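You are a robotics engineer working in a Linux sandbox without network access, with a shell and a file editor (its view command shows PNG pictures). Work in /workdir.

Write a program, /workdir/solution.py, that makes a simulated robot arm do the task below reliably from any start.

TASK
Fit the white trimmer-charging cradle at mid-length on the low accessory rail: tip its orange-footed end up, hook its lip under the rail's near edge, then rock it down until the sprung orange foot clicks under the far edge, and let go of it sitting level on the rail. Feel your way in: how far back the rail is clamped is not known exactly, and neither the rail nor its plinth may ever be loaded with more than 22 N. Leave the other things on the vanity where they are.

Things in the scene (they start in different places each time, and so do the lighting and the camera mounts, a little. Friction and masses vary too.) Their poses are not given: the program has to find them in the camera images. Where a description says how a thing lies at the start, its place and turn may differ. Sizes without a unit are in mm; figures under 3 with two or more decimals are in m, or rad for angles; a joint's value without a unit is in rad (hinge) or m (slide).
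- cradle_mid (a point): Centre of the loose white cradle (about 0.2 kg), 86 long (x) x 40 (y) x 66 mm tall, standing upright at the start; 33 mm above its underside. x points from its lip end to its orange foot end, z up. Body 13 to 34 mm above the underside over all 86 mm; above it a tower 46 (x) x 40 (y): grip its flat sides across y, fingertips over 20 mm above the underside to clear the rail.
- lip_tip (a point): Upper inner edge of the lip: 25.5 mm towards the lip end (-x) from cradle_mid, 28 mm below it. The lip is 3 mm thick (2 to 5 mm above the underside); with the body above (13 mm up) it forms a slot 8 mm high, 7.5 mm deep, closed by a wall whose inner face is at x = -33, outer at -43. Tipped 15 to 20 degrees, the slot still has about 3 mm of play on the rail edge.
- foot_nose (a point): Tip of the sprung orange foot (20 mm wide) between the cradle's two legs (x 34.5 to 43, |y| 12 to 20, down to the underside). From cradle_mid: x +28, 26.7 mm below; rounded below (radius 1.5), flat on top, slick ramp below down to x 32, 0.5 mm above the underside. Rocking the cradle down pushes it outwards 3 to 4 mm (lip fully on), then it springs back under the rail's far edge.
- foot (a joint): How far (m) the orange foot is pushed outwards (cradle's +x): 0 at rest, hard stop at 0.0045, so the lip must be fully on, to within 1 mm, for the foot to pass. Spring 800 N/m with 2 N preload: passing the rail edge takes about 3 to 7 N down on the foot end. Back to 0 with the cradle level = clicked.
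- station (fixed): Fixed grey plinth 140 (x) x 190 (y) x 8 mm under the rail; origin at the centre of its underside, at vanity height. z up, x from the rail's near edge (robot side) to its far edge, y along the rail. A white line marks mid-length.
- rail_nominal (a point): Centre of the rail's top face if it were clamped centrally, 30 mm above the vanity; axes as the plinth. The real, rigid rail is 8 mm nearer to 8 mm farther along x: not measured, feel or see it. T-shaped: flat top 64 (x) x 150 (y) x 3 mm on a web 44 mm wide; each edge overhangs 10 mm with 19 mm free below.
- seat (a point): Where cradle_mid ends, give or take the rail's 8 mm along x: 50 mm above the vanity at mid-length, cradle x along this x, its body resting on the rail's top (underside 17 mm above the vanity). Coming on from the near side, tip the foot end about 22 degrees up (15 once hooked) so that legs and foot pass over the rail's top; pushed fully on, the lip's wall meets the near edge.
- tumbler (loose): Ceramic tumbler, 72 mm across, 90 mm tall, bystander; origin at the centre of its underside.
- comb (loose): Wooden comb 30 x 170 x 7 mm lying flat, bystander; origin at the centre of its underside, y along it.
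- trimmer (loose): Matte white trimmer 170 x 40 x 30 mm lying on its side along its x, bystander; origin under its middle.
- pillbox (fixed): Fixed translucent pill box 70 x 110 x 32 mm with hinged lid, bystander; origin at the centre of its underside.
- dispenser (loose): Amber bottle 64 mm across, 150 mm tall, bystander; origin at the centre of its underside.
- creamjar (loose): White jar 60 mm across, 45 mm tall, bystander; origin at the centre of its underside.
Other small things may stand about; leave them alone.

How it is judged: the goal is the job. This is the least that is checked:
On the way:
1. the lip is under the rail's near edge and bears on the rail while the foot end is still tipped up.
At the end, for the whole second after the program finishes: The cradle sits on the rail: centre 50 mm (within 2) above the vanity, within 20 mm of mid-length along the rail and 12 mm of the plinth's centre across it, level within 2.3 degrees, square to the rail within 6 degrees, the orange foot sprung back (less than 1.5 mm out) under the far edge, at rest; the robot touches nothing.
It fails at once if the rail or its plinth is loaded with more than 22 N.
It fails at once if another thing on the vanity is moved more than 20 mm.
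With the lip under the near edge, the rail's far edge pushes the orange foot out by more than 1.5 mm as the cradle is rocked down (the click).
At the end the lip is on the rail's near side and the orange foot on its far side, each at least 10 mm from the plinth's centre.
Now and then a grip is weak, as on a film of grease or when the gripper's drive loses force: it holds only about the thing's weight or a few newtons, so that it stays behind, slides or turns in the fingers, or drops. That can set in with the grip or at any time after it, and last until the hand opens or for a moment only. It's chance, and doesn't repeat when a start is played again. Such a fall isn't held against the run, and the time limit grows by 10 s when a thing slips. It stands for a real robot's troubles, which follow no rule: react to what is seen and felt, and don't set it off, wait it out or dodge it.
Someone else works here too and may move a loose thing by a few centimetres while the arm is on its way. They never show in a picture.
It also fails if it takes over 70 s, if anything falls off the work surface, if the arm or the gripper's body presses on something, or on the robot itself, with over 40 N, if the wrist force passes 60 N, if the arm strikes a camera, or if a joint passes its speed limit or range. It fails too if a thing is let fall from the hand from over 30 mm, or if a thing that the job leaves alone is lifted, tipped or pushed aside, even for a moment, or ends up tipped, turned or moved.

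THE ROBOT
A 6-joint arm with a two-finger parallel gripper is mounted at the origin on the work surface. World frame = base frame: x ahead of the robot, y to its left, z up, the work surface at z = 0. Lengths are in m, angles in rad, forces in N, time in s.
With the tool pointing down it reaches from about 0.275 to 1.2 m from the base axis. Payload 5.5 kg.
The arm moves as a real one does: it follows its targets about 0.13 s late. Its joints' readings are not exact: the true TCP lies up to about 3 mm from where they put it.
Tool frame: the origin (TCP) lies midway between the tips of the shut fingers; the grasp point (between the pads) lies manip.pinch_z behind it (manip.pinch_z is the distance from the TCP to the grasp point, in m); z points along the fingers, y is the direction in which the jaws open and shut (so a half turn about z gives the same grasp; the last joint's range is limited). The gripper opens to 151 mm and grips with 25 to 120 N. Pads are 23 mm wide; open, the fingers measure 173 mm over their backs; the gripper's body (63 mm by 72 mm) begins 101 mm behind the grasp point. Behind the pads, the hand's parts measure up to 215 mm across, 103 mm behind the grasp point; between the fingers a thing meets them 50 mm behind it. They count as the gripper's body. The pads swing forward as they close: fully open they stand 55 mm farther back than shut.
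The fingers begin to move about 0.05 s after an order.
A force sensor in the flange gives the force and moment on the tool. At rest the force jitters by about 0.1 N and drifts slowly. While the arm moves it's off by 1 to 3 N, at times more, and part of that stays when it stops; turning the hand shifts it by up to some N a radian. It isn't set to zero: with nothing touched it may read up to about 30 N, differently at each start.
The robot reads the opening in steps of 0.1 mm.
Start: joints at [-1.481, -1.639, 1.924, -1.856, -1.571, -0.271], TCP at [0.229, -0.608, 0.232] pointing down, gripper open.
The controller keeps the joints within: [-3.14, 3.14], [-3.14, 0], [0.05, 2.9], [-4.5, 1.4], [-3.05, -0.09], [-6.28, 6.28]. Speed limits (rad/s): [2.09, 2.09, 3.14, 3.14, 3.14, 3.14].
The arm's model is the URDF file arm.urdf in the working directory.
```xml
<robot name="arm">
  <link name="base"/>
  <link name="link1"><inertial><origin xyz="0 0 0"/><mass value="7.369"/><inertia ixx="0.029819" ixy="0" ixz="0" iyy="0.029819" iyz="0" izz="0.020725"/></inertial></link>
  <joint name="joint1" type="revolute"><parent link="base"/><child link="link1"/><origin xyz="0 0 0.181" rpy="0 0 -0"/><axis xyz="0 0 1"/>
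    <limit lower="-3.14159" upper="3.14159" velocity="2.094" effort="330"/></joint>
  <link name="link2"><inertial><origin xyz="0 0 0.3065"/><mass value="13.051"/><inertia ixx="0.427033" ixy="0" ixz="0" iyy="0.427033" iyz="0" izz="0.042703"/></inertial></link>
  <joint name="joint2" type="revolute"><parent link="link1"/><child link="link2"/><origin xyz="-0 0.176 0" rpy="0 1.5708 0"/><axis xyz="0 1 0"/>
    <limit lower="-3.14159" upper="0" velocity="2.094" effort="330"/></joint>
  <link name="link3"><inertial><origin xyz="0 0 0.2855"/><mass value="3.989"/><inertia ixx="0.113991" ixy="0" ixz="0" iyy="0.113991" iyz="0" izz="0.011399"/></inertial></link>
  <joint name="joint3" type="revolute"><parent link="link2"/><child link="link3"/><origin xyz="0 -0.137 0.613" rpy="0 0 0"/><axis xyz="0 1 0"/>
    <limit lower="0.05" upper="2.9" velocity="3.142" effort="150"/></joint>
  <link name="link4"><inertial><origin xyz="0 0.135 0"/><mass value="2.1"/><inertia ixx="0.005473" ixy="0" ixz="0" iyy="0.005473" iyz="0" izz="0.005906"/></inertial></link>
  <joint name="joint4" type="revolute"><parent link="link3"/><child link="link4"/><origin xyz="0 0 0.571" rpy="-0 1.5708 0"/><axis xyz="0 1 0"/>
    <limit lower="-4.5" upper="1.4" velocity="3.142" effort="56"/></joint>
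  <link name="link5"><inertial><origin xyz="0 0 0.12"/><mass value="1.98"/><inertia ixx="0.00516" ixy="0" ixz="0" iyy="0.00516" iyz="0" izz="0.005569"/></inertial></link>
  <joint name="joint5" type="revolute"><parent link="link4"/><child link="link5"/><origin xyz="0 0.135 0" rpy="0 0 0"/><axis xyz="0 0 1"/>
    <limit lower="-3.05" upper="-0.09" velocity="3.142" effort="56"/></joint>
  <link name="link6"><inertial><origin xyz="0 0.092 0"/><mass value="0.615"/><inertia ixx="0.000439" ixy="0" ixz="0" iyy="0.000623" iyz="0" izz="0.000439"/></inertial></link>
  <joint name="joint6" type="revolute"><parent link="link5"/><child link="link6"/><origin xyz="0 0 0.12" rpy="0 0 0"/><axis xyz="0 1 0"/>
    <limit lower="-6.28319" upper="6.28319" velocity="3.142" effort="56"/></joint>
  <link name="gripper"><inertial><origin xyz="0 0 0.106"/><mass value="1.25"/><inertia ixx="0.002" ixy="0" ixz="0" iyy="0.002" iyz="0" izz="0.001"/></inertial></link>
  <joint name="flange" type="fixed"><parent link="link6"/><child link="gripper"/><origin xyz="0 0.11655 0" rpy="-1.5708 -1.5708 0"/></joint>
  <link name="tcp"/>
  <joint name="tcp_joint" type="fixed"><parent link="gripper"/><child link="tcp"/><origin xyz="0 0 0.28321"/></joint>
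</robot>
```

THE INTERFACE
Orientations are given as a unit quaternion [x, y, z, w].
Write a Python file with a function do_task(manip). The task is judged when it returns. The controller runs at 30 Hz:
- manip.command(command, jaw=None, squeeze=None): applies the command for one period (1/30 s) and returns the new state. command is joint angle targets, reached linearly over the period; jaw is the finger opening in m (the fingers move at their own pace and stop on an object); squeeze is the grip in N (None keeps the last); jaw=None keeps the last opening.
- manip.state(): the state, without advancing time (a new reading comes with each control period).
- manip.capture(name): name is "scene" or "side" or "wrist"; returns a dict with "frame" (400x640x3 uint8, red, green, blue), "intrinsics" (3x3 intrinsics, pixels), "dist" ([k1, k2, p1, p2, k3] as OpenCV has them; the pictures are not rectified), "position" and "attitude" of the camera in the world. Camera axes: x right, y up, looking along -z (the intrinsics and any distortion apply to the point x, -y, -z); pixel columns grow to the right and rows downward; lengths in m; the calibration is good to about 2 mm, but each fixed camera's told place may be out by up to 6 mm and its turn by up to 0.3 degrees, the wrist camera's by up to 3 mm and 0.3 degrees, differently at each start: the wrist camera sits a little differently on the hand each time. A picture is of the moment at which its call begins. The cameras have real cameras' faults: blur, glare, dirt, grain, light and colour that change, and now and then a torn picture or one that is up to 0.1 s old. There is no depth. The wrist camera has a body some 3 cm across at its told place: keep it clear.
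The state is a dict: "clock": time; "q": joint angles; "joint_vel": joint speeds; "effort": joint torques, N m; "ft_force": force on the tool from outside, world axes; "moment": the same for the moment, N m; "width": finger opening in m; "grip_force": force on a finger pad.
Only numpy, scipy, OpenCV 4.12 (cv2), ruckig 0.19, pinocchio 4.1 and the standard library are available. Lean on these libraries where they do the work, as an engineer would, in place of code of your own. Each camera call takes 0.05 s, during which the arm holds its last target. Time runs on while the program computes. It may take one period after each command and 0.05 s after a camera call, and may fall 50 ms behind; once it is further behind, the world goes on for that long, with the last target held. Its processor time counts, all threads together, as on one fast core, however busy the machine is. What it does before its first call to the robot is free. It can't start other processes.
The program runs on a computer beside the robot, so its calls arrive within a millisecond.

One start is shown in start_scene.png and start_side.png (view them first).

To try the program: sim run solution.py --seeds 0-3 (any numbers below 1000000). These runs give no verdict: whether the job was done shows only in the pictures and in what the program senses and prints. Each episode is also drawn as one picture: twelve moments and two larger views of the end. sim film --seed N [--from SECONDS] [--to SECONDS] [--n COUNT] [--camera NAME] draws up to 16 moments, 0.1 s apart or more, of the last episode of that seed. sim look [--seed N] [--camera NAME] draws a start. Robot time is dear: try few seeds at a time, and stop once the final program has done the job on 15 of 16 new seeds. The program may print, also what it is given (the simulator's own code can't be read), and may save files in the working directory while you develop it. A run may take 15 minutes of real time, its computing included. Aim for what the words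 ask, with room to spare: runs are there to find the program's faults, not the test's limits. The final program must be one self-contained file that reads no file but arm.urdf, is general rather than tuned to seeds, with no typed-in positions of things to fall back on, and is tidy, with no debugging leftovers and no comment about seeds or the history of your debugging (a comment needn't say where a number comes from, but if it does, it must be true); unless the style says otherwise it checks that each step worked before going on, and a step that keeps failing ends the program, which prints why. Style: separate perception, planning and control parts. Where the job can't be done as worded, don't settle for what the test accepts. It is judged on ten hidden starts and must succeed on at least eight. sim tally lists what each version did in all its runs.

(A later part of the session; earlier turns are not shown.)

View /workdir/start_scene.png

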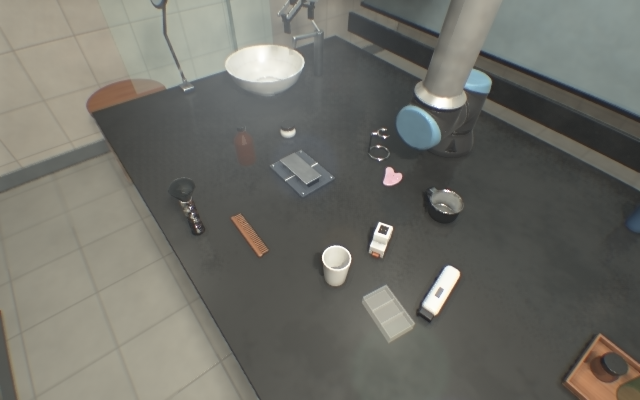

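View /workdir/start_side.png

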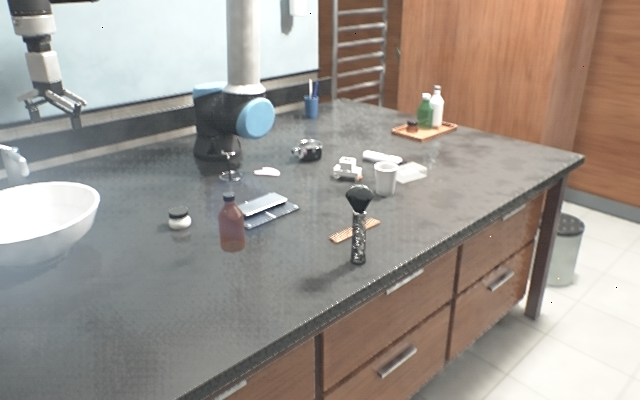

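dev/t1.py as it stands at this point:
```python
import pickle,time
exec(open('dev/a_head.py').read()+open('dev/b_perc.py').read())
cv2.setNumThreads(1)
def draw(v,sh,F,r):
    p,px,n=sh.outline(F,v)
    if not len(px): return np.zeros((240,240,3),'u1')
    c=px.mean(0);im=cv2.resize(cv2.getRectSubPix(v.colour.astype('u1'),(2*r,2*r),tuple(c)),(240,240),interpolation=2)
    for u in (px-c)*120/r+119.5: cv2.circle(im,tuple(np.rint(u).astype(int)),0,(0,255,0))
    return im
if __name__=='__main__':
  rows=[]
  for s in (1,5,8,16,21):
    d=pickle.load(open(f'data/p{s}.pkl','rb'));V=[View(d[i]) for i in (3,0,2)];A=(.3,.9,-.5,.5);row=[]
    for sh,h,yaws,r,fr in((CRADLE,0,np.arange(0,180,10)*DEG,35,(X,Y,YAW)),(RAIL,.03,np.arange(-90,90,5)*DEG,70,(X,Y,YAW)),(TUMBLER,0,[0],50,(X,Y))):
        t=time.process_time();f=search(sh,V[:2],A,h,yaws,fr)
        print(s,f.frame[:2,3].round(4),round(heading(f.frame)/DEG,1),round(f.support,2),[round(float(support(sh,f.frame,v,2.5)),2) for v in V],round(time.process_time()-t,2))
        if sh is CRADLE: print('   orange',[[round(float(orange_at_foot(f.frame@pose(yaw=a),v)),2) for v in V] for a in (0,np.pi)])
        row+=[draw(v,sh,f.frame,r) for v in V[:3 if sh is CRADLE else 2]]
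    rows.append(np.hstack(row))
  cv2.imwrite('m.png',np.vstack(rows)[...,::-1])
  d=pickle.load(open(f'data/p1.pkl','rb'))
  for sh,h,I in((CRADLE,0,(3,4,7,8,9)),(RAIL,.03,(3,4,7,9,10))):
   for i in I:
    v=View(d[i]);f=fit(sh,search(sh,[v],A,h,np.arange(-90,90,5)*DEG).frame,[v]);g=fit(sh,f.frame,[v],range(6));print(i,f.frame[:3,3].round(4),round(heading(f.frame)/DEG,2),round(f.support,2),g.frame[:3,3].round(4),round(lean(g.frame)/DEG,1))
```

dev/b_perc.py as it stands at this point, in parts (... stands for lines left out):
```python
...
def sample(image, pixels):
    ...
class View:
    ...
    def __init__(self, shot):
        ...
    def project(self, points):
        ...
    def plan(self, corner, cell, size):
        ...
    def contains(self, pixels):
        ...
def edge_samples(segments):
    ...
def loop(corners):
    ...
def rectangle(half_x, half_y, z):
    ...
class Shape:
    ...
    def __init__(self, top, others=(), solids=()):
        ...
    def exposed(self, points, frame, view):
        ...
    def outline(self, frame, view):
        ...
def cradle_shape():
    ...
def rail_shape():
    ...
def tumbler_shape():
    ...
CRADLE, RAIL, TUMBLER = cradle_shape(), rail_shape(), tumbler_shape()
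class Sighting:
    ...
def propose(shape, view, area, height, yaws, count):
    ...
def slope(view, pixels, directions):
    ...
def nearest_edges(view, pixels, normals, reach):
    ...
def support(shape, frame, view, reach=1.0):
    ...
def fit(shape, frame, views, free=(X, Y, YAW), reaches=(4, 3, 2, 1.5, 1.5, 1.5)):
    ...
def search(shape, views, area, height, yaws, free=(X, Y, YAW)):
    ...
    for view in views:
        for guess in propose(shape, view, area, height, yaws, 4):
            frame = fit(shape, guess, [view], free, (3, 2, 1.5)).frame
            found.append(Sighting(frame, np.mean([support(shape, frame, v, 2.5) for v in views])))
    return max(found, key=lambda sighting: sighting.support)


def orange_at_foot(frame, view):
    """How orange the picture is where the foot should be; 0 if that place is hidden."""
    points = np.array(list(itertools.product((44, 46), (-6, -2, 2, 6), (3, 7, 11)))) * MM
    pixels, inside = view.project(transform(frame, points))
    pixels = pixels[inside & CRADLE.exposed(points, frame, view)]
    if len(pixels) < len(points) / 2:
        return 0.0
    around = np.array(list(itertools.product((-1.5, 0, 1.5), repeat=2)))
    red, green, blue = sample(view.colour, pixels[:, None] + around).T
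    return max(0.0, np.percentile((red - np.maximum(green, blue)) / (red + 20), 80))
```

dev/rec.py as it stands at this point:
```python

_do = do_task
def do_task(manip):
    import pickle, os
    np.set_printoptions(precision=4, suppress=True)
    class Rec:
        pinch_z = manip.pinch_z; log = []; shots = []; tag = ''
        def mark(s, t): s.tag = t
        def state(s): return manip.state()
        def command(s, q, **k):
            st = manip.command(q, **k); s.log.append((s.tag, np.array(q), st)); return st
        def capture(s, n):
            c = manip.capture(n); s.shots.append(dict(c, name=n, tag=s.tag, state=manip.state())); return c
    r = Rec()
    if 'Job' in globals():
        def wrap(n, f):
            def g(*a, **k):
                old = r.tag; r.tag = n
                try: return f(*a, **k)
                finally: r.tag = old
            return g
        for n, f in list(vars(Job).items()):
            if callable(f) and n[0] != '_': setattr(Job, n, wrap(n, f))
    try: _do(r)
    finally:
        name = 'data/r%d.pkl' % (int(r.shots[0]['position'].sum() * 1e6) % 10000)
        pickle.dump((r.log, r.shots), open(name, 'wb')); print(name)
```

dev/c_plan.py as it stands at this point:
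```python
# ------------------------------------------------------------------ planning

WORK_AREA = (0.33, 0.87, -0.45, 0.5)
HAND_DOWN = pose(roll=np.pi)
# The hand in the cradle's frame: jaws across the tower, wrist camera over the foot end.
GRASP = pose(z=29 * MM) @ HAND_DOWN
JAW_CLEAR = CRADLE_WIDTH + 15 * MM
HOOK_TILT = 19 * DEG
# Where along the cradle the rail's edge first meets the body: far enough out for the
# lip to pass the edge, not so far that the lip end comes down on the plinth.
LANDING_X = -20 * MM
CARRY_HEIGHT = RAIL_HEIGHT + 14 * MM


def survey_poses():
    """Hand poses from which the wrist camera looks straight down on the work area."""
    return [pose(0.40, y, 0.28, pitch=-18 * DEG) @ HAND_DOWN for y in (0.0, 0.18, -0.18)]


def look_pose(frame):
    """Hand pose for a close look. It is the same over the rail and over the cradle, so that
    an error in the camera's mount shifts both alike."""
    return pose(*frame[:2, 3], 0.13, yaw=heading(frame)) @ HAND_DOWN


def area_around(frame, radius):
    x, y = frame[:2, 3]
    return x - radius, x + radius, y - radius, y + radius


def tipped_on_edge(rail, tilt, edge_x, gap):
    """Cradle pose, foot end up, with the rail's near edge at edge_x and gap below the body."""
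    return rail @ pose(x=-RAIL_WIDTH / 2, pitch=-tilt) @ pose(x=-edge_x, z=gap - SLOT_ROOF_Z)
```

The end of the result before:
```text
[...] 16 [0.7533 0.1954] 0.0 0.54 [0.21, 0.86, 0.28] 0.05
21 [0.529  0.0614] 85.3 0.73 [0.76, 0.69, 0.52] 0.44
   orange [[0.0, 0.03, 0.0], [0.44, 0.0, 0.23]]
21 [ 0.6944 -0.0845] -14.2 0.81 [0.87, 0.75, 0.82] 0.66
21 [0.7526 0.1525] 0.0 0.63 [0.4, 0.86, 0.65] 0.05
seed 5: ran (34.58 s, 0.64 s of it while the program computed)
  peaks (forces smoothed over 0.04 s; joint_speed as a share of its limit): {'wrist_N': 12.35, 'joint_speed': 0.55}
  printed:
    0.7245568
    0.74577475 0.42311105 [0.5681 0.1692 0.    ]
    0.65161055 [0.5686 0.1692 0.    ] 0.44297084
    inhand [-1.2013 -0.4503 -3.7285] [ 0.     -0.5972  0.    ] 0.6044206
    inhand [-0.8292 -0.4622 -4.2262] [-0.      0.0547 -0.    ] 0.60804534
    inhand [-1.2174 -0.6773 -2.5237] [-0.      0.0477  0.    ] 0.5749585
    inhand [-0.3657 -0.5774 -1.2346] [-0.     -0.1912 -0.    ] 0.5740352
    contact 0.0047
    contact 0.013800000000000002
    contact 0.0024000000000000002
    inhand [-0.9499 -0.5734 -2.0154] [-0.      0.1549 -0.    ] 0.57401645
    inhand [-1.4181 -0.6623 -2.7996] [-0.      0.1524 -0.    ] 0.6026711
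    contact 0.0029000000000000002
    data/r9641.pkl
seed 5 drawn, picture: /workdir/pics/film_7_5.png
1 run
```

```bash
cd /workdir; python3 dev/plot.py close r9641; cat > dev/shots.py <<'E'
import sys,pickle,cv2,numpy as np
o=[]
for n in sys.argv[1:]:
    log,sh=pickle.load(open(f'data/{n}.pkl','rb'))
    for c in sh:
        if c['name']=='wrist':
            im=cv2.resize(c['frame'][110:290,232:412,::-1],(360,360),interpolation=2);cv2.putText(im,'%s %.1f'%(c['tag'],c['state']['clock']),(3,15),0,.5,(0,255,0));o.append(im)
o+=[o[0]*0]*(-len(o)%5)
cv2.imwrite('m2.png',np.vstack([np.hstack(o[i:i+5]) for i in range(0,len(o),5)]))
E
python3 dev/shots.py r9641
```

View /workdir/m.png

View /workdir/m2.png

View /workdir/pics/film_7_5.png

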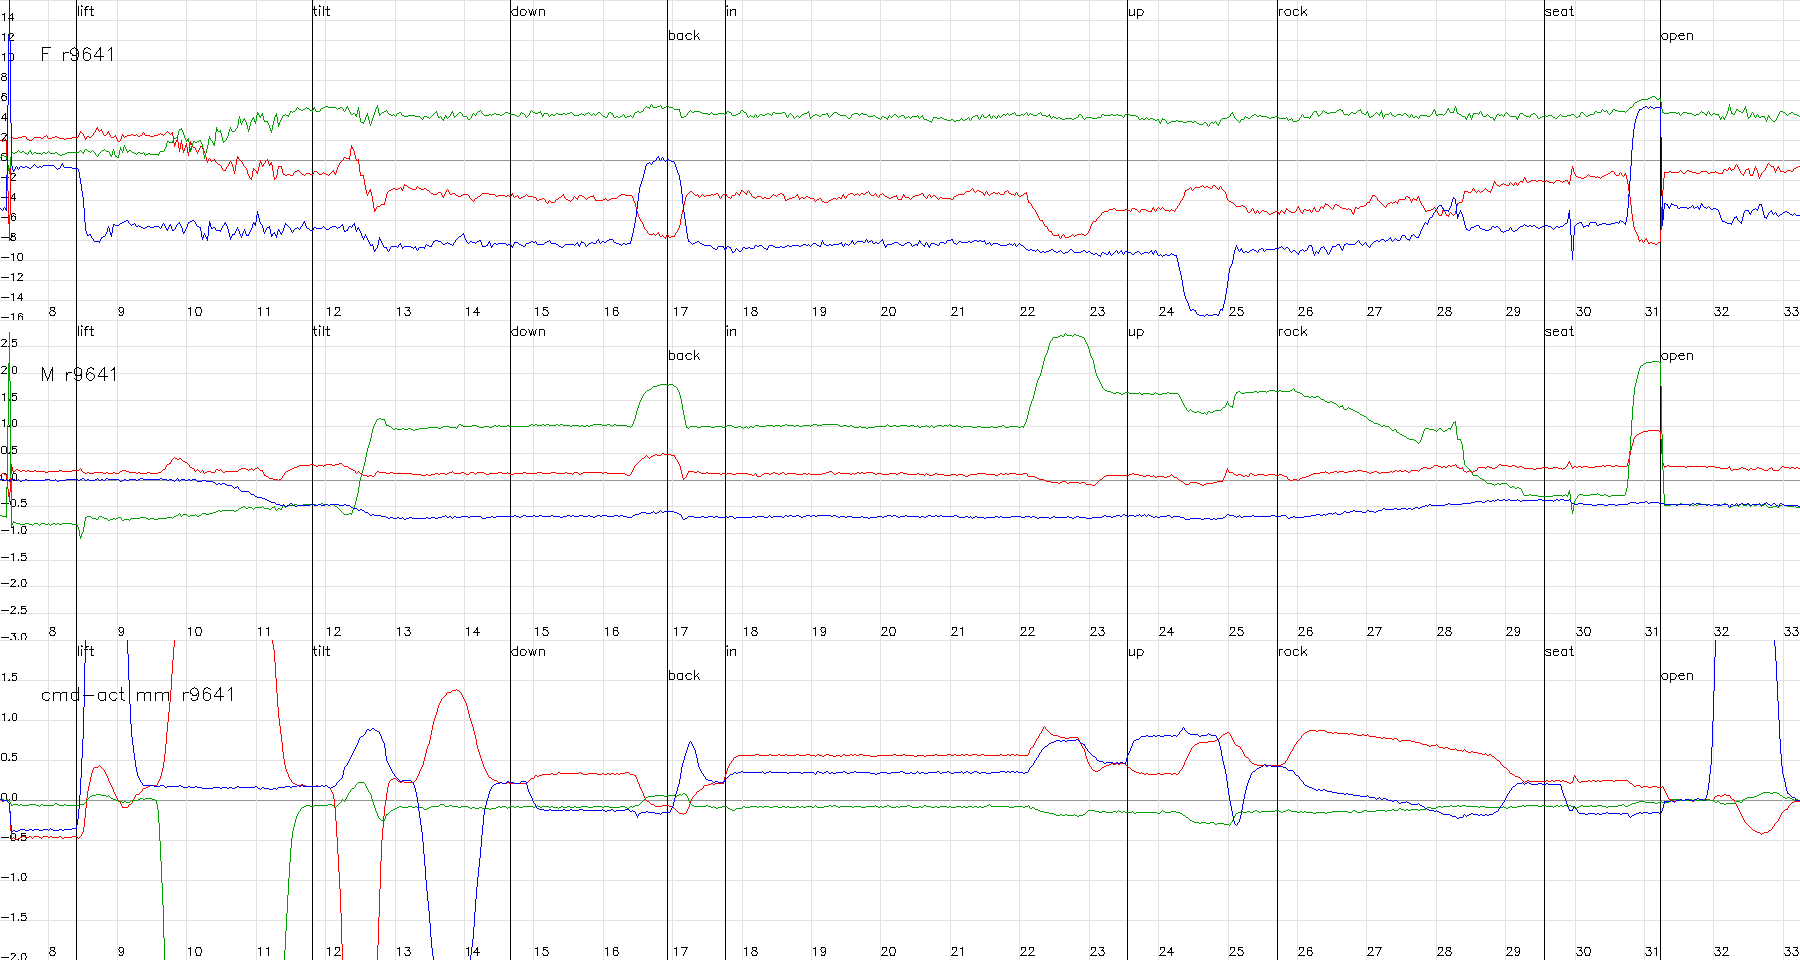

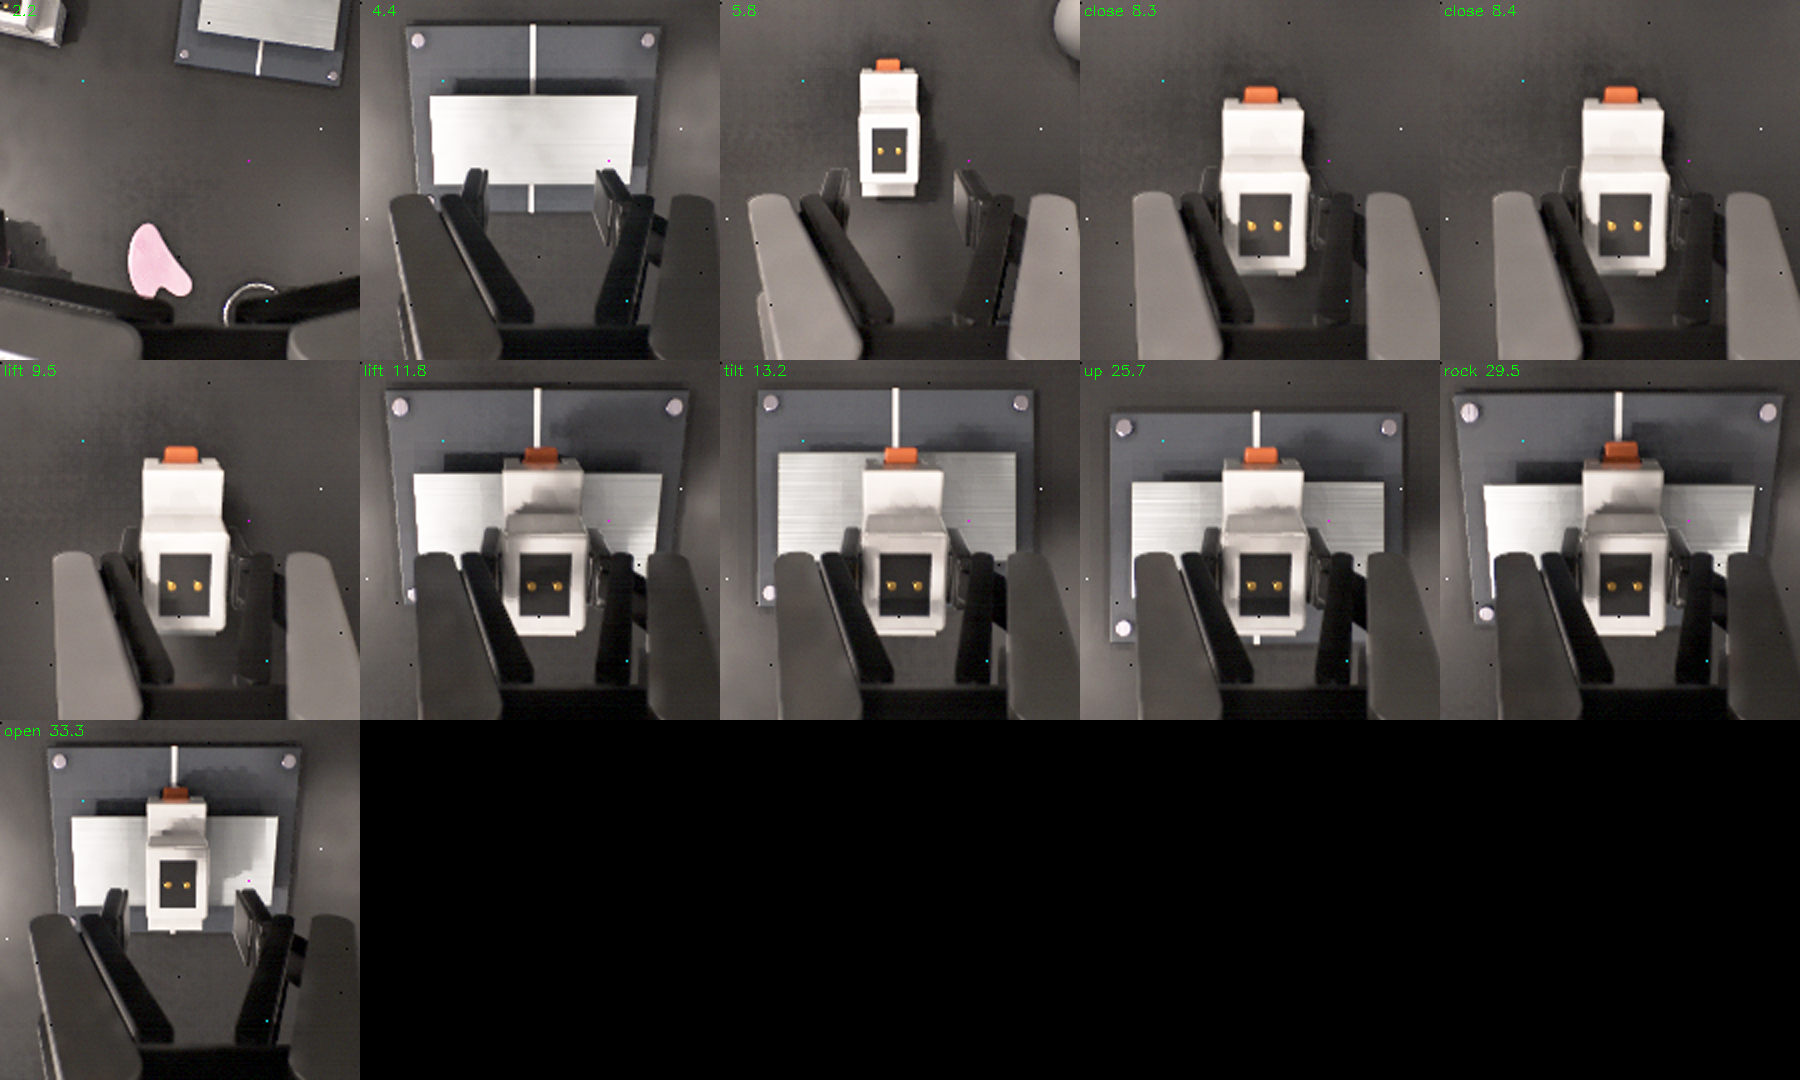

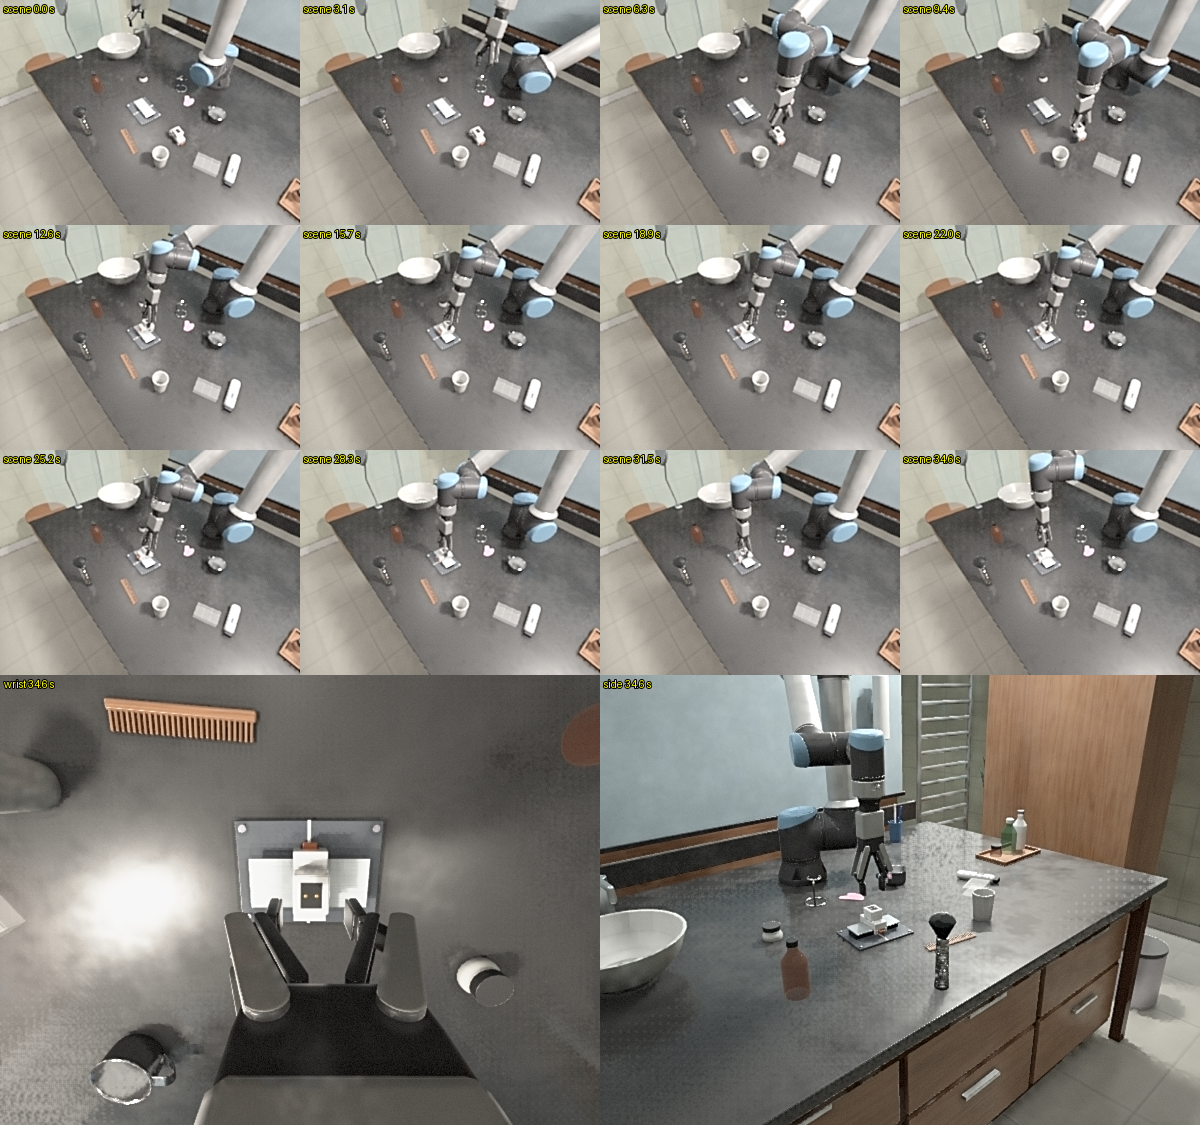

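```bash
cd /workdir; python3 - <<'E'
s=open('dev/b_perc.py').read()
s=s[:s.index("def orange_at_foot")]+'''def best_fit(shape, guesses, views, free):
    """Fit from the most promising of many guesses and keep the best result."""
    ranked = sorted(guesses, key=lambda g: -sum(support(shape, g, view, 3) for view in views))
    return max((fit(shape, guess, views, free) for guess in ranked[:5]),
               key=lambda sighting: sighting.support)


def find_rail(views, area):
    """The rail, its x axis pointing away from the robot."""
    found = search(RAIL, views, area, RAIL_HEIGHT, np.arange(0, 180, 6) * DEG)
    if found.frame[:2, 0] @ found.frame[:2, 3] < 0:
        found.frame = found.frame @ HALF_TURN
    return found


def find_tumbler(views, area):
    """The tumbler's x and y, or None if it is not seen."""
    found = search(TUMBLER, views, area, 0.0, [0.0], (X, Y))
    clear = max(support(TUMBLER, found.frame, view, 2.5) for view in views) > 0.65
    return found.frame[:2, 3] if clear else None


def find_standing_cradle(views, area):
    """The cradle standing on the vanity, either way round."""
    return search(CRADLE, views, area, 0.0, CRADLE_YAWS)


def find_leaning_cradle(views, area):
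    """The cradle, either way round, where it may be resting on the plinth or the rail."""
    leans = [pose(z=CRADLE_HEIGHT, roll=roll * DEG, pitch=pitch * DEG) @ pose(z=-CRADLE_HEIGHT)
             for roll in (-12, 0, 12) for pitch in (-20, -10, 0, 10, 20)]
    tops = [top @ pose(yaw=turn) for height in np.array([0, 8, 16, 24, 32]) * MM
            for top in propose(CRADLE, views[0], area, height, CRADLE_YAWS, 2)
            for turn in (0, np.pi / 2)]
    return best_fit(CRADLE, [top @ tip for top in tops for tip in leans], views, range(6))


def find_cradle_in_jaws(view, expected):
    """The cradle between the jaws, where it may have slid or turned."""
    free = (X, Y, Z, PITCH)
    slips = [pose(x=x * MM, z=z * MM + CRADLE_HEIGHT, pitch=pitch * DEG) @ pose(z=-CRADLE_HEIGHT)
             for x in (-10, -5, 0, 5, 10) for z in (-24, -16, -8, 0, 8)
             for pitch in (-21, -14, -7, 0, 7, 14, 21)]
    unmoved = fit(CRADLE, expected, [view], free)
    slipped = best_fit(CRADLE, [expected @ slip for slip in slips], [view], free)
    return slipped if slipped.support > unmoved.support + 0.02 else unmoved


def pixel_shift(a, b, view):
    """The largest distance in the picture between the cradle drawn at two poses."""
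    first, second = (view.project(transform(frame, CRADLE.points))[0] for frame in (a, b))
    return np.linalg.norm(first - second, axis=1).max()


def orangeness(view, pixels):
    red, green, blue = np.moveaxis(sample(view.colour, pixels), 2, 0)
    return (red - np.maximum(green, blue)) / (red + 20)


def orange_at_foot(frame, view):
    """How orange the picture is where the foot should be; 0 if that place is hidden."""
    points = np.array(list(itertools.product((44, 46), (-6, -2, 2, 6), (3, 7, 11)))) * MM
    pixels, inside = view.project(transform(frame, points))
    pixels = pixels[inside & CRADLE.exposed(points, frame, view)]
    if len(pixels) < len(points) / 2:
        return 0.0
    around = np.array(list(itertools.product((-1.5, 0, 1.5), repeat=2)))
    return max(0.0, np.percentile(orangeness(view, pixels[:, None] + around), 80))


def foot_forward(frame, views):
    """The cradle's frame with x towards the foot.

    If no picture shows the foot, it is at the end that is turned away from the last camera.
    """
    options = (frame, frame @ HALF_TURN)
    orange = [max(orange_at_foot(option, view) for view in views) for option in options]
    if max(orange) > MIN_ORANGE:
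        return options[np.argmax(orange)]
    return min(options, key=lambda option: option[:3, 0] @ (views[-1].position - frame[:3, 3]))


def foot_reach(frame, view):
    """The x in the cradle's frame at which the orange of the foot ends."""
    xs = np.arange(40, 60, 0.1) * MM
    points = np.array(list(itertools.product(xs, np.linspace(-6, 6, 9) * MM, [4 * MM])))
    pixels = view.project(transform(frame, points))[0].reshape(len(xs), -1, 2)
    red, _, blue = sample(view.colour, pixels).mean(axis=1).T
    tint = red - blue - np.median((red - blue)[-30:])
    return xs[tint >= tint.max() / 2].max()


'''
s=s.replace('''perception

def sample''','''perception

MIN_SUPPORT = 0.42
MIN_ORANGE = 0.13
CRADLE_YAWS = np.arange(0, 180, 15) * DEG


def sample''')
open('dev/b_perc.py','w').write(s)
s=open('dev/a_head.py').read()
s+='''HALF_TURN = pose(yaw=np.pi)
UP = np.array([0.0, 0.0, 1.0])


'''
open('dev/a_head.py','w').write(s)
E
cat >> dev/c_plan.py <<'E'
def near_edge_in_cradle(cradle, rail):
    """The edge_x and gap, as for tipped_on_edge, of a cradle at the rail."""
    along = relative(rail, cradle)[1, 3]
    x, _, z = transform(relative(cradle, rail), np.array([-RAIL_WIDTH / 2, along, 0]))
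    return x, SLOT_ROOF_Z - z


def rests_on_near_edge(cradle, rail):
    """Whether the cradle lies across the rail with its lip down over the near edge."""
    edge_x, gap = near_edge_in_cradle(cradle, rail)
    local = relative(rail, cradle)
    return (SLOT_WALL_X - 6 * MM < edge_x < -5 * MM and abs(gap) < 7 * MM
            and abs(local[1, 3]) < 65 * MM and abs(heading(local)) < 15 * DEG)


def is_seated(cradle, rail):
    """Whether a measured pose is the seated one, to within the camera's accuracy."""
    local = relative(rail, cradle)
    return (rests_on_near_edge(cradle, rail) and lean(local) < 3 * DEG
            and abs(local[0, 3]) < 7 * MM and abs(local[1, 3]) < 12 * MM
            and abs(heading(local)) < 4 * DEG)


def carry_route(start, goal, tumbler):
    """Level cradle poses at carrying height from start to goal, going round the tumbler."""
    a, b = start[:2, 3], goal[:2, 3]
    places = [b]
    if tumbler is not None:
        clearance = TUMBLER_RADIUS + 80 * MM
        share = (tumbler - a) @ (b - a) / ((b - a) @ (b - a) + 1e-9)
        aside = a + share * (b - a) - tumbler
        if 0 < share < 1 and np.linalg.norm(aside) < clearance:
            places.insert(0, tumbler + aside * 1.15 * clearance / np.linalg.norm(aside))
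    return [pose(*place, CARRY_HEIGHT, yaw=heading(goal)) for place in places]


def straight_path(start, offset, speed):
    """Poses, one per period, along an offset in world axes."""
    count = int(np.linalg.norm(offset) / (speed * PERIOD)) + 1
    return [shifted(start, offset * (i + 1) / count) for i in range(count)]


def rocking_path(cradle, hold, angle, rate, rise=0.0):
    """Hand poses, one per period, that lower the foot end about the back of the slot."""
    pivot = cradle @ pose(x=SLOT_WALL_X, z=SLOT_ROOF_Z - 3 * MM)
    hand = relative(pivot, cradle @ hold)
    shares = np.linspace(0, 1, int(angle / (rate * PERIOD)) + 2)[1:]
    return [shifted(pivot @ pose(pitch=angle * s) @ hand, UP * rise * s) for s in shares]


E
cat >> dev/d_ctrl.py <<'E'
class Arm:
    """Motion, jaws and touch."""

    LAG_PERIODS = 4
    SQUEEZE = 60.0
    TOUCH_FORCE = 3.0
    BLOCKED_FORCE = 11.0

    def __init__(self, manip):
        self.kinematics = Kinematics()
        self.manip = manip
        self.state = manip.state()
        self.q = np.array(self.state["q"])
        self.target = self.kinematics.forward(self.q)
        self.holding = False

    @property
    def hand(self):
        return self.kinematics.forward(self.state["q"])

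    @property
    def force(self):
        return np.array(self.state["ft_force"])

    def step(self, target, jaw=None, squeeze=None):
        self.q, self.target = self.kinematics.inverse(target, self.q), target
        self.state = self.manip.command(self.q, jaw=jaw, squeeze=squeeze)
        if self.holding and self.state["width"] < CRADLE_WIDTH - 6 * MM:
            self.holding = False
            raise StepFailed("the cradle slipped out of the jaws")

    def rest(self, periods):
        """Hold still and return the mean force reading."""
        readings = []
        for _ in range(periods):
            self.step(self.target)
            readings.append(self.force)
        return np.mean(readings, axis=0)

    def move(self, goal, speed=0.5, guarded=False, settle=8):
        """Move the hand in a straight line, turning it as the joints would."""
        joints = self.kinematics.inverse(goal, self.q, unwind=lean(goal) < DEG
                                         and separation(self.target, goal)[1] > 45 * DEG) - self.q
        offset = goal[:3, 3] - self.target[:3, 3]
        cruise = max(np.linalg.norm(offset) / speed,
                     separation(self.target, goal)[1] * 0.1 / speed,
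                     np.max(np.abs(joints) / (0.55 * self.kinematics.model.velocityLimit)))
        path = []
        for share in progress(cruise, 0.3):
            path.append(self.kinematics.forward(self.q + share * joints))
            path[-1][:3, 3] = self.target[:3, 3] + share * offset
        self.follow(path, [self.force] * 2 if guarded else None)
        self.rest(settle)

    def follow(self, path, free_readings=None):
        """Run through the poses.

        Given the force readings without contact at the path's two ends, back off if blocked.
        """
        for i, target in enumerate(path):
            self.step(target)
            if free_readings is not None:
                first, last = free_readings
                load = np.linalg.norm(self.force - first - (last - first) * i / len(path))
                if load > self.BLOCKED_FORCE:
                    self.step(path[max(0, i - 2 * self.LAG_PERIODS)])
                    self.rest(6)
                    raise StepFailed(f"the hand met a resistance of {load:.0f} N")

    def feel(self, path, direction, what):
        """Run through the poses until something resists along the direction, and stay there."""
        free = self.rest(5) @ direction
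        for i, target in enumerate(path):
            self.step(target)
            # Follow a load that eases off, so that it cannot mask the next contact.
            free += 0.2 * max(0.0, self.force @ direction - free - 1.0)
            if free - self.force @ direction > self.TOUCH_FORCE:
                self.step(path[max(0, i - self.LAG_PERIODS)])
                if free - self.rest(5) @ direction > self.TOUCH_FORCE / 2:
                    return
        raise StepFailed(f"did not feel {what}")

    def feel_along(self, direction, distance, speed, what):
        self.feel(straight_path(self.target, direction * distance, speed), direction, what)

    def nudge(self, offset):
        self.follow(straight_path(self.target, offset, 15 * MM))
        self.rest(5)

    def open_jaws(self):
        self.holding = False
        self.step(self.target, jaw=JAW_CLEAR)
        self.rest(10)

    def close_jaws(self):
        """Close slowly: the pads swing forward, and would knock the cradle on its support."""
        for jaw in np.linspace(self.state["width"], CRADLE_WIDTH - 3 * MM, 16):
            self.step(self.target, jaw=jaw, squeeze=25.0)
        for squeeze in np.linspace(25.0, self.SQUEEZE, 6):
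            self.step(self.target, jaw=CRADLE_WIDTH / 2, squeeze=squeeze)
        self.rest(5)
        if abs(self.state["width"] - CRADLE_WIDTH) > 3 * MM:
            raise StepFailed(f"the jaws closed to {self.state['width'] / MM:.0f} mm")
        self.holding = True


E
cat > dev/e_job.py <<'E'
# ----------------------------------------------------------------------- job

class Job:
    """The steps of the task, their checks, and what is known about the scene."""

    ATTEMPTS = 5
    LAST_START = 62.0

    def __init__(self, manip):
        self.manip = manip
        self.arm = Arm(manip)
        self.rail = None
        self.tumbler = None
        self.cradle = None        # where the cradle was last known to be, out of the hand
        self.parking = None       # where it first stood: a free place to put it down
        self.hold = None          # the hand in the cradle's frame, from grasp to release
        self.sight_error = None   # in the hand's frame: takes the cradle to where it appears
        self.foot_at_rest = None
        self.at_rail = False      # whether the rail would catch the cradle if it were let go

    def run(self):
        self.survey()
        for _ in range(self.ATTEMPTS):
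            try:
                self.locate_cradle()
                self.grasp()
                self.mount()
            except StepFailed as failure:
                print(f"{self.arm.state['clock']:.1f} s: {failure}")
            if self.let_go():
                return
            if self.arm.state["clock"] > self.LAST_START:
                raise StepFailed("no time is left for another attempt")
        raise StepFailed(f"{self.ATTEMPTS} attempts failed")

    def _view(self, camera="wrist"):
        return View(self.manip.capture(camera))

    def _held_cradle(self):
        return self.arm.target @ np.linalg.inv(self.hold)

    def survey(self):
        """Find the cradle and the tumbler roughly, and the rail precisely."""
        for vantage in survey_poses():
            self.arm.move(vantage)
            views = [self._view("scene"), self._view()]
            rail, cradle = find_rail(views, WORK_AREA), find_standing_cradle(views, WORK_AREA)
            if min(rail.support, cradle.support) < MIN_SUPPORT:
                continue
            self.tumbler = find_tumbler(views, WORK_AREA)
            self.arm.open_jaws()
            self.arm.move(look_pose(rail.frame))
            close = [self._view(), self._view()]
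            rail = max((find_rail([view], area_around(rail.frame, 0.11)) for view in close),
                       key=lambda sighting: sighting.support)
            if rail.support > MIN_SUPPORT:
                self.rail = rail.frame
                self.cradle = foot_forward(cradle.frame, [self._view("side"), close[0], *views[::-1]])
                return
        raise StepFailed("could not find both the rail and the cradle")

    def locate_cradle(self):
        """Bring the hand over the cradle, camera on the foot side, and measure its pose."""
        for _ in range(5):
            self.arm.move(look_pose(self.cradle))
            view = self._view()
            found = self.sight_cradle(view)
            self.cradle = foot_forward(found, [view])
            distance, angle = separation(self.arm.target, look_pose(self.cradle))
            if (distance < 15 * MM and angle < 10 * DEG
                    and orange_at_foot(self.cradle, view) > MIN_ORANGE):
                tumbler = find_tumbler([self._view("scene"), view], WORK_AREA)
                self.tumbler = self.tumbler if tumbler is None else tumbler
                return
        raise StepFailed("could not get a clear look at the cradle and its foot")

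    def sight_cradle(self, view):
        """The cradle's pose, either way round, from this view and more if they are needed."""
        area, above = area_around(self.cradle, 0.12), self.arm.target
        found = find_standing_cradle([view], area)
        handled = self.parking is not None
        by_station = separation(self.rail, found.frame)[0] < 0.17
        if handled and (by_station or found.support < MIN_SUPPORT):
            self.arm.move(shifted(above @ pose(x=0.07, y=0.07), 0.04 * UP))
            found = find_leaning_cradle([view, self._view()], area)
            self.arm.move(above, settle=1)
        if found.support < MIN_SUPPORT:
            self.arm.move(shifted(above, 0.1 * UP))
            found = find_standing_cradle([self._view("scene"), self._view()], WORK_AREA)
        if found.support < MIN_SUPPORT:
            raise StepFailed("the cradle is not to be seen upright")
        return found.frame

    def grasp(self):
        """Take the cradle by its tower, checking on the way down that it has not been moved."""
        self.arm.move(self.cradle @ pose(z=50 * MM) @ GRASP, 0.2)
        seen = fit(CRADLE, self.cradle, [self._view()])
        if seen.support < MIN_SUPPORT or separation(seen.frame, self.cradle)[0] > 4 * MM:
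            raise StepFailed("the cradle is no longer where it was seen")
        self.arm.move(seen.frame @ GRASP, 0.08, guarded=True, settle=4)
        self.arm.close_jaws()
        view, seen = max(((v, fit(CRADLE, seen.frame, [v])) for v in (self._view(), self._view())),
                         key=lambda pair: pair[1].support)
        if seen.support < MIN_SUPPORT or orange_at_foot(seen.frame, view) < MIN_ORANGE:
            raise StepFailed("the cradle is not in the jaws as planned")
        hand = self.arm.hand
        self.hold = pose(x=relative(seen.frame, hand)[0, 3]) @ GRASP
        apparent = fit(CRADLE, seen.frame, [view], (X, Y, Z, PITCH)).frame
        self.sight_error = relative(hand, apparent) @ self.hold
        if self.parking is None:
            self.parking, self.foot_at_rest = seen.frame, foot_reach(apparent, view)

    def look_between_jaws(self):
        """Measure the hold afresh. Returns it, whether it has changed, and the foot's travel.

        A bad result is only believed if a second picture gives one too.
        """
        results = []
        for _ in range(2):
            view, apparent_hand = self._view(), self.arm.hand @ self.sight_error
            expected = apparent_hand @ np.linalg.inv(self.hold)
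            seen = find_cradle_in_jaws(view, expected)
            if seen.support < MIN_SUPPORT:
                continue
            changed = pixel_shift(expected, seen.frame, view) > 2.0
            result = (relative(seen.frame, apparent_hand), changed,
                      foot_reach(seen.frame, view) - self.foot_at_rest)
            if not changed:
                return result
            results.append((seen.support, result))
        if not results:
            raise StepFailed("the cradle is not to be seen between the jaws")
        return max(results, key=lambda entry: entry[0])[1]

    def check_hold(self, allow_slip=False):
        """Fail if the cradle has moved in the jaws, unless a slight slip may be allowed for."""
        hold, changed, _ = self.look_between_jaws()
        if changed:
            distance, angle = separation(self.hold, hold)
            report = f"the cradle slipped {distance / MM:.0f} mm and {angle / DEG:.0f} degrees"
            if not allow_slip or distance > 20 * MM or angle > 20 * DEG:
                raise StepFailed(report)
            print(f"{self.arm.state['clock']:.1f} s: {report}; allowing for it")
            self.hold = hold

    def mount(self):
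        if rests_on_near_edge(self.cradle, self.rail):
            drift = self.tip_up_in_place()
        else:
            self.lift()
            self.carry_to(self.rail)
            drift = self.tip_up_over_rail()
        free = self.hook()
        self.rock_down(free, drift)

    def lift(self):
        if self.cradle[2, 3] > 4 * MM:
            # It lies on the station, and may be caught under the rail.
            self.arm.move(shifted(self.arm.target, 15 * MM * UP), 0.01, guarded=True, settle=1)
        height = CARRY_HEIGHT + 50 * MM * np.sin(lean(self.cradle))
        rise = max(0.0, height - self._held_cradle()[2, 3])
        self.arm.move(shifted(self.arm.target, rise * UP), 0.1)
        self.check_hold()

    def carry_to(self, goal):
        for waypoint in carry_route(self._held_cradle(), goal, self.tumbler):
            self.arm.move(waypoint @ self.hold, 0.18)

    def tip_up_over_rail(self):
        """Tip the cradle just over the near edge. Returns the force reading's drift per radian."""
        self.check_hold(allow_slip=True)
        level = self.arm.rest(4)
        self.arm.move(tipped_on_edge(self.rail, HOOK_TILT, LANDING_X, 22 * MM) @ self.hold, 0.05)
        tipped = self.arm.rest(4)
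        self.check_hold(allow_slip=True)
        self.at_rail = True
        self.arm.move(tipped_on_edge(self.rail, HOOK_TILT, LANDING_X, 7 * MM) @ self.hold, 0.025,
                      guarded=True, settle=5)
        return (level - tipped) / HOOK_TILT

    def tip_up_in_place(self):
        """Tip a cradle that was regripped on the rail. Returns the drift as above, unknown here."""
        self.at_rail = True
        edge_x, gap = near_edge_in_cradle(self._held_cradle(), self.rail)
        self.arm.nudge(0.8 * MM * UP)
        tipped = tipped_on_edge(self.rail, HOOK_TILT, min(edge_x + 3 * MM, LANDING_X), gap + 1.5 * MM)
        self.arm.move(tipped @ self.hold, 0.015, guarded=True)
        return np.zeros(3)

    def hook(self):
        """Feel the rail's edge into the slot. Returns the force reading without contact."""
        forward, _, upward = self._held_cradle()[:3, :3].T
        self.arm.feel_along(-upward, 14 * MM, 4 * MM, "the rail's edge under the body")
        self.arm.nudge(1.3 * MM * upward)
        free = self.arm.rest(3)
        self.check_hold()
        self.arm.feel_along(forward, 20 * MM, 7 * MM, "the back of the slot meet the rail")
        self.arm.nudge(-0.3 * MM * forward)
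        self.arm.feel_along(upward, 5 * MM, 3 * MM, "the lip bear under the rail")
        self.arm.nudge(-1.3 * MM * upward)
        self.check_hold()
        return free

    def rock_down(self, free, drift):
        """Rock the foot past the far edge, rest the body on the near edge, and rock it home."""
        last = 3 * DEG
        angle = HOOK_TILT - last
        path = rocking_path(self._held_cradle(), self.hold, angle, 5 * DEG, rise=0.6 * MM)
        self.arm.follow(path, (free, free + drift * angle))
        self.arm.rest(5)
        self.check_hold()
        self.arm.feel_along(-UP, 6 * MM, 3 * MM, "the body come down on the near edge")
        self.arm.nudge(0.6 * MM * UP)
        path = rocking_path(self._held_cradle(), self.hold, last + 4 * DEG, 2.5 * DEG)
        self.arm.feel(path, -UP, "the body come down on the far edge")

    def put_back(self):
        """Stand a badly held cradle where it first stood."""
        self.carry_to(self.parking)
        self.arm.feel_along(-UP, CARRY_HEIGHT + 5 * MM, 15 * MM, "the vanity under the cradle")

    def let_go(self):
        """Release the cradle on a support and withdraw. Returns whether it is clicked home."""
        done = False
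        try:
            if self.arm.holding and self.hold is not None and not self.at_rail:
                self.put_back()
            self.arm.open_jaws()
            if self.at_rail:
                self.check_seated()
                done = True
        except StepFailed as failure:
            print(f"{self.arm.state['clock']:.1f} s: {failure}")
            self.arm.open_jaws()
        if self.hold is not None:
            self.cradle = self._held_cradle()
        self.hold, self.at_rail = None, False
        rise = max(0.0, LOOK_HEIGHT - self.arm.target[2, 3])
        self.arm.move(self.arm.target @ pose(z=-rise), 0.15, settle=4)
        return done

    def check_seated(self):
        self.hold, _, foot_travel = self.look_between_jaws()
        cradle = self._held_cradle()
        if not is_seated(cradle, self.rail) or foot_travel > 1.5 * MM:
            raise StepFailed(f"the cradle is not seated: it leans {lean(cradle) / DEG:.1f} degrees"
                             f" and its foot is {foot_travel / MM:.1f} mm out")


def do_task(manip):
    cv2.setNumThreads(1)
    try:
        Job(manip).run()
        print("Done: the cradle sits level on the rail and its foot has sprung back.")
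    except StepFailed as failure:
        print(f"Stopped: {failure}.")
E
sed -i 's/pose(\*frame\[:2, 3\], 0.13,/pose(*frame[:2, 3], LOOK_HEIGHT,/; s/^CARRY_HEIGHT = .*/&\nLOOK_HEIGHT = 0.135/' dev/c_plan.py
python3 - <<'E'
s=open('dev/rec.py').read()
s=s.replace("    try: _do(r)","""    notes = []
    def spy(n, show):
        f = globals()[n]
        def g(*a, **k):
            v = f(*a, **k); notes.append(show(v, a)); return v
        globals()[n] = g
    for n, t in (('find_rail', 'R'), ('find_standing_cradle', 'C'), ('find_cradle_in_jaws', '| J')): spy(n, lambda v, a, t=t: '%s%.2f' % (t, v.support))
    spy('find_leaning_cradle', lambda v, a: 'L%.2f z%.1f lean%.1f' % (v.support, v.frame[2, 3] / MM, lean(v.frame) / DEG))
    spy('find_tumbler', lambda v, a: 'T%s' % (v if v is None else v.round(2)))
    spy('pixel_shift', lambda v, a: 'px%.1f' % v); spy('foot_reach', lambda v, a: 'f%.1f' % (v / MM))
    spy('is_seated', lambda v, a: 'seat %s lean %.1f' % ((relative(a[1], a[0])[:3, 3] / MM).round(1), lean(a[0]) / DEG))
    try: _do(r)""").replace("print(name)","print(name, *notes)")
s=s.replace("            st = manip.command","            if 'fault' in globals(): k = fault(s, k)\n            st = manip.command")
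open('dev/rec.py','w').write(s)
E
cat > dev/build.sh <<'E'
cat dev/{a_head,b_perc,c_plan,d_ctrl,e_job}.py > solution.py; cat solution.py dev/rec.py > dev/run.py
E
bash dev/build.sh; sim run dev/run.py --seeds 1,8,16
```

```text
seed 1: ran (36.23 s, 2.22 s of it while the program computed)
  peaks (forces smoothed over 0.04 s; joint_speed as a share of its limit): {'wrist_N': 6.29, 'joint_speed': 0.56}
  printed:
    Done: the cradle sits level on the rail and its foot has sprung back.
    data/r7022.pkl R0.81 C0.69 T[0.7  0.19] R0.79 R0.79 C0.79 T[0.7  0.19] f50.2 | J0.67 px0.1 f50.1 | J0.61 px0.2 f50.1 | J0.64 px0.3 f49.9 | J0.67 px0.2 f50.0 | J0.65 px0.2 f50.0 | J0.59 px0.1 f53.3 | J0.67 px1.1 f49.9 seat [  0.8   0.3 -11.9] lean 0.6
seed 8: ran (47.25 s, 3.07 s of it while the program computed)
  peaks (forces smoothed over 0.04 s; joint_speed as a share of its limit): {'wrist_N': 15.66, 'joint_speed': 0.57}; upsets: ['cradle was moved 16 mm at 6.3 s']
  printed:
    11.6 s: the cradle slipped 2 mm and 3 degrees
    27.1 s: the cradle slipped 2 mm and 3 degrees; allowing for it
    29.1 s: the cradle slipped 5 mm and 2 degrees; allowing for it
    Done: the cradle sits level on the rail and its foot has sprung back.
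    data/r2904.pkl R0.78 C0.69 T[0.73 0.18] R0.81 R0.81 C0.74 T[0.73 0.18] f52.4 | J0.69 px3.2 f50.1 | J0.69 px3.3 f50.0 C0.72 T[0.73 0.17] | J0.69 px1.9 f50.7 | J0.59 px3.4 f50.1 | J0.59 px3.4 f50.1 | J0.57 px2.7 f50.4 | J0.55 px2.7 f50.5 | J0.59 px0.3 f50.5 | J0.56 px0.4 f50.3 | J0.59 px2.0 f53.5 | J0.62 px1.6 f53.5 | J0.55 px0.7 f50.9 seat [ 0.6  0.  -9.2] lean 0.7
seed 16: ran (35.43 s, 2.2 s of it while the program computed)
  peaks (forces smoothed over 0.04 s; joint_speed as a share of its limit): {'wrist_N': 7.11, 'joint_speed': 0.56}; upsets: ['cradle was moved 20 mm at 5.8 s']
  printed:
    Done: the cradle sits level on the rail and its foot has sprung back.
    data/r5699.pkl R0.65 C0.57 T[0.75 0.2 ] R0.80 R0.82 C0.83 C0.85 T[0.75 0.2 ] f49.5 | J0.63 px0.2 f49.5 | J0.63 px0.7 f50.3 | J0.47 px0.9 f50.4 | J0.58 px0.7 f50.1 | J0.48 px0.8 f50.4 | J0.66 px0.7 f53.2 | J0.58 px1.1 f50.0 seat [ -0.3  -0.1 -12.3] lean 0.0
seed 1 drawn, picture: /workdir/pics/film_10_1.png
seed 8 drawn, picture: /workdir/pics/film_10_8.png
seed 16 drawn, picture: /workdir/pics/film_10_16.png
3 run
```

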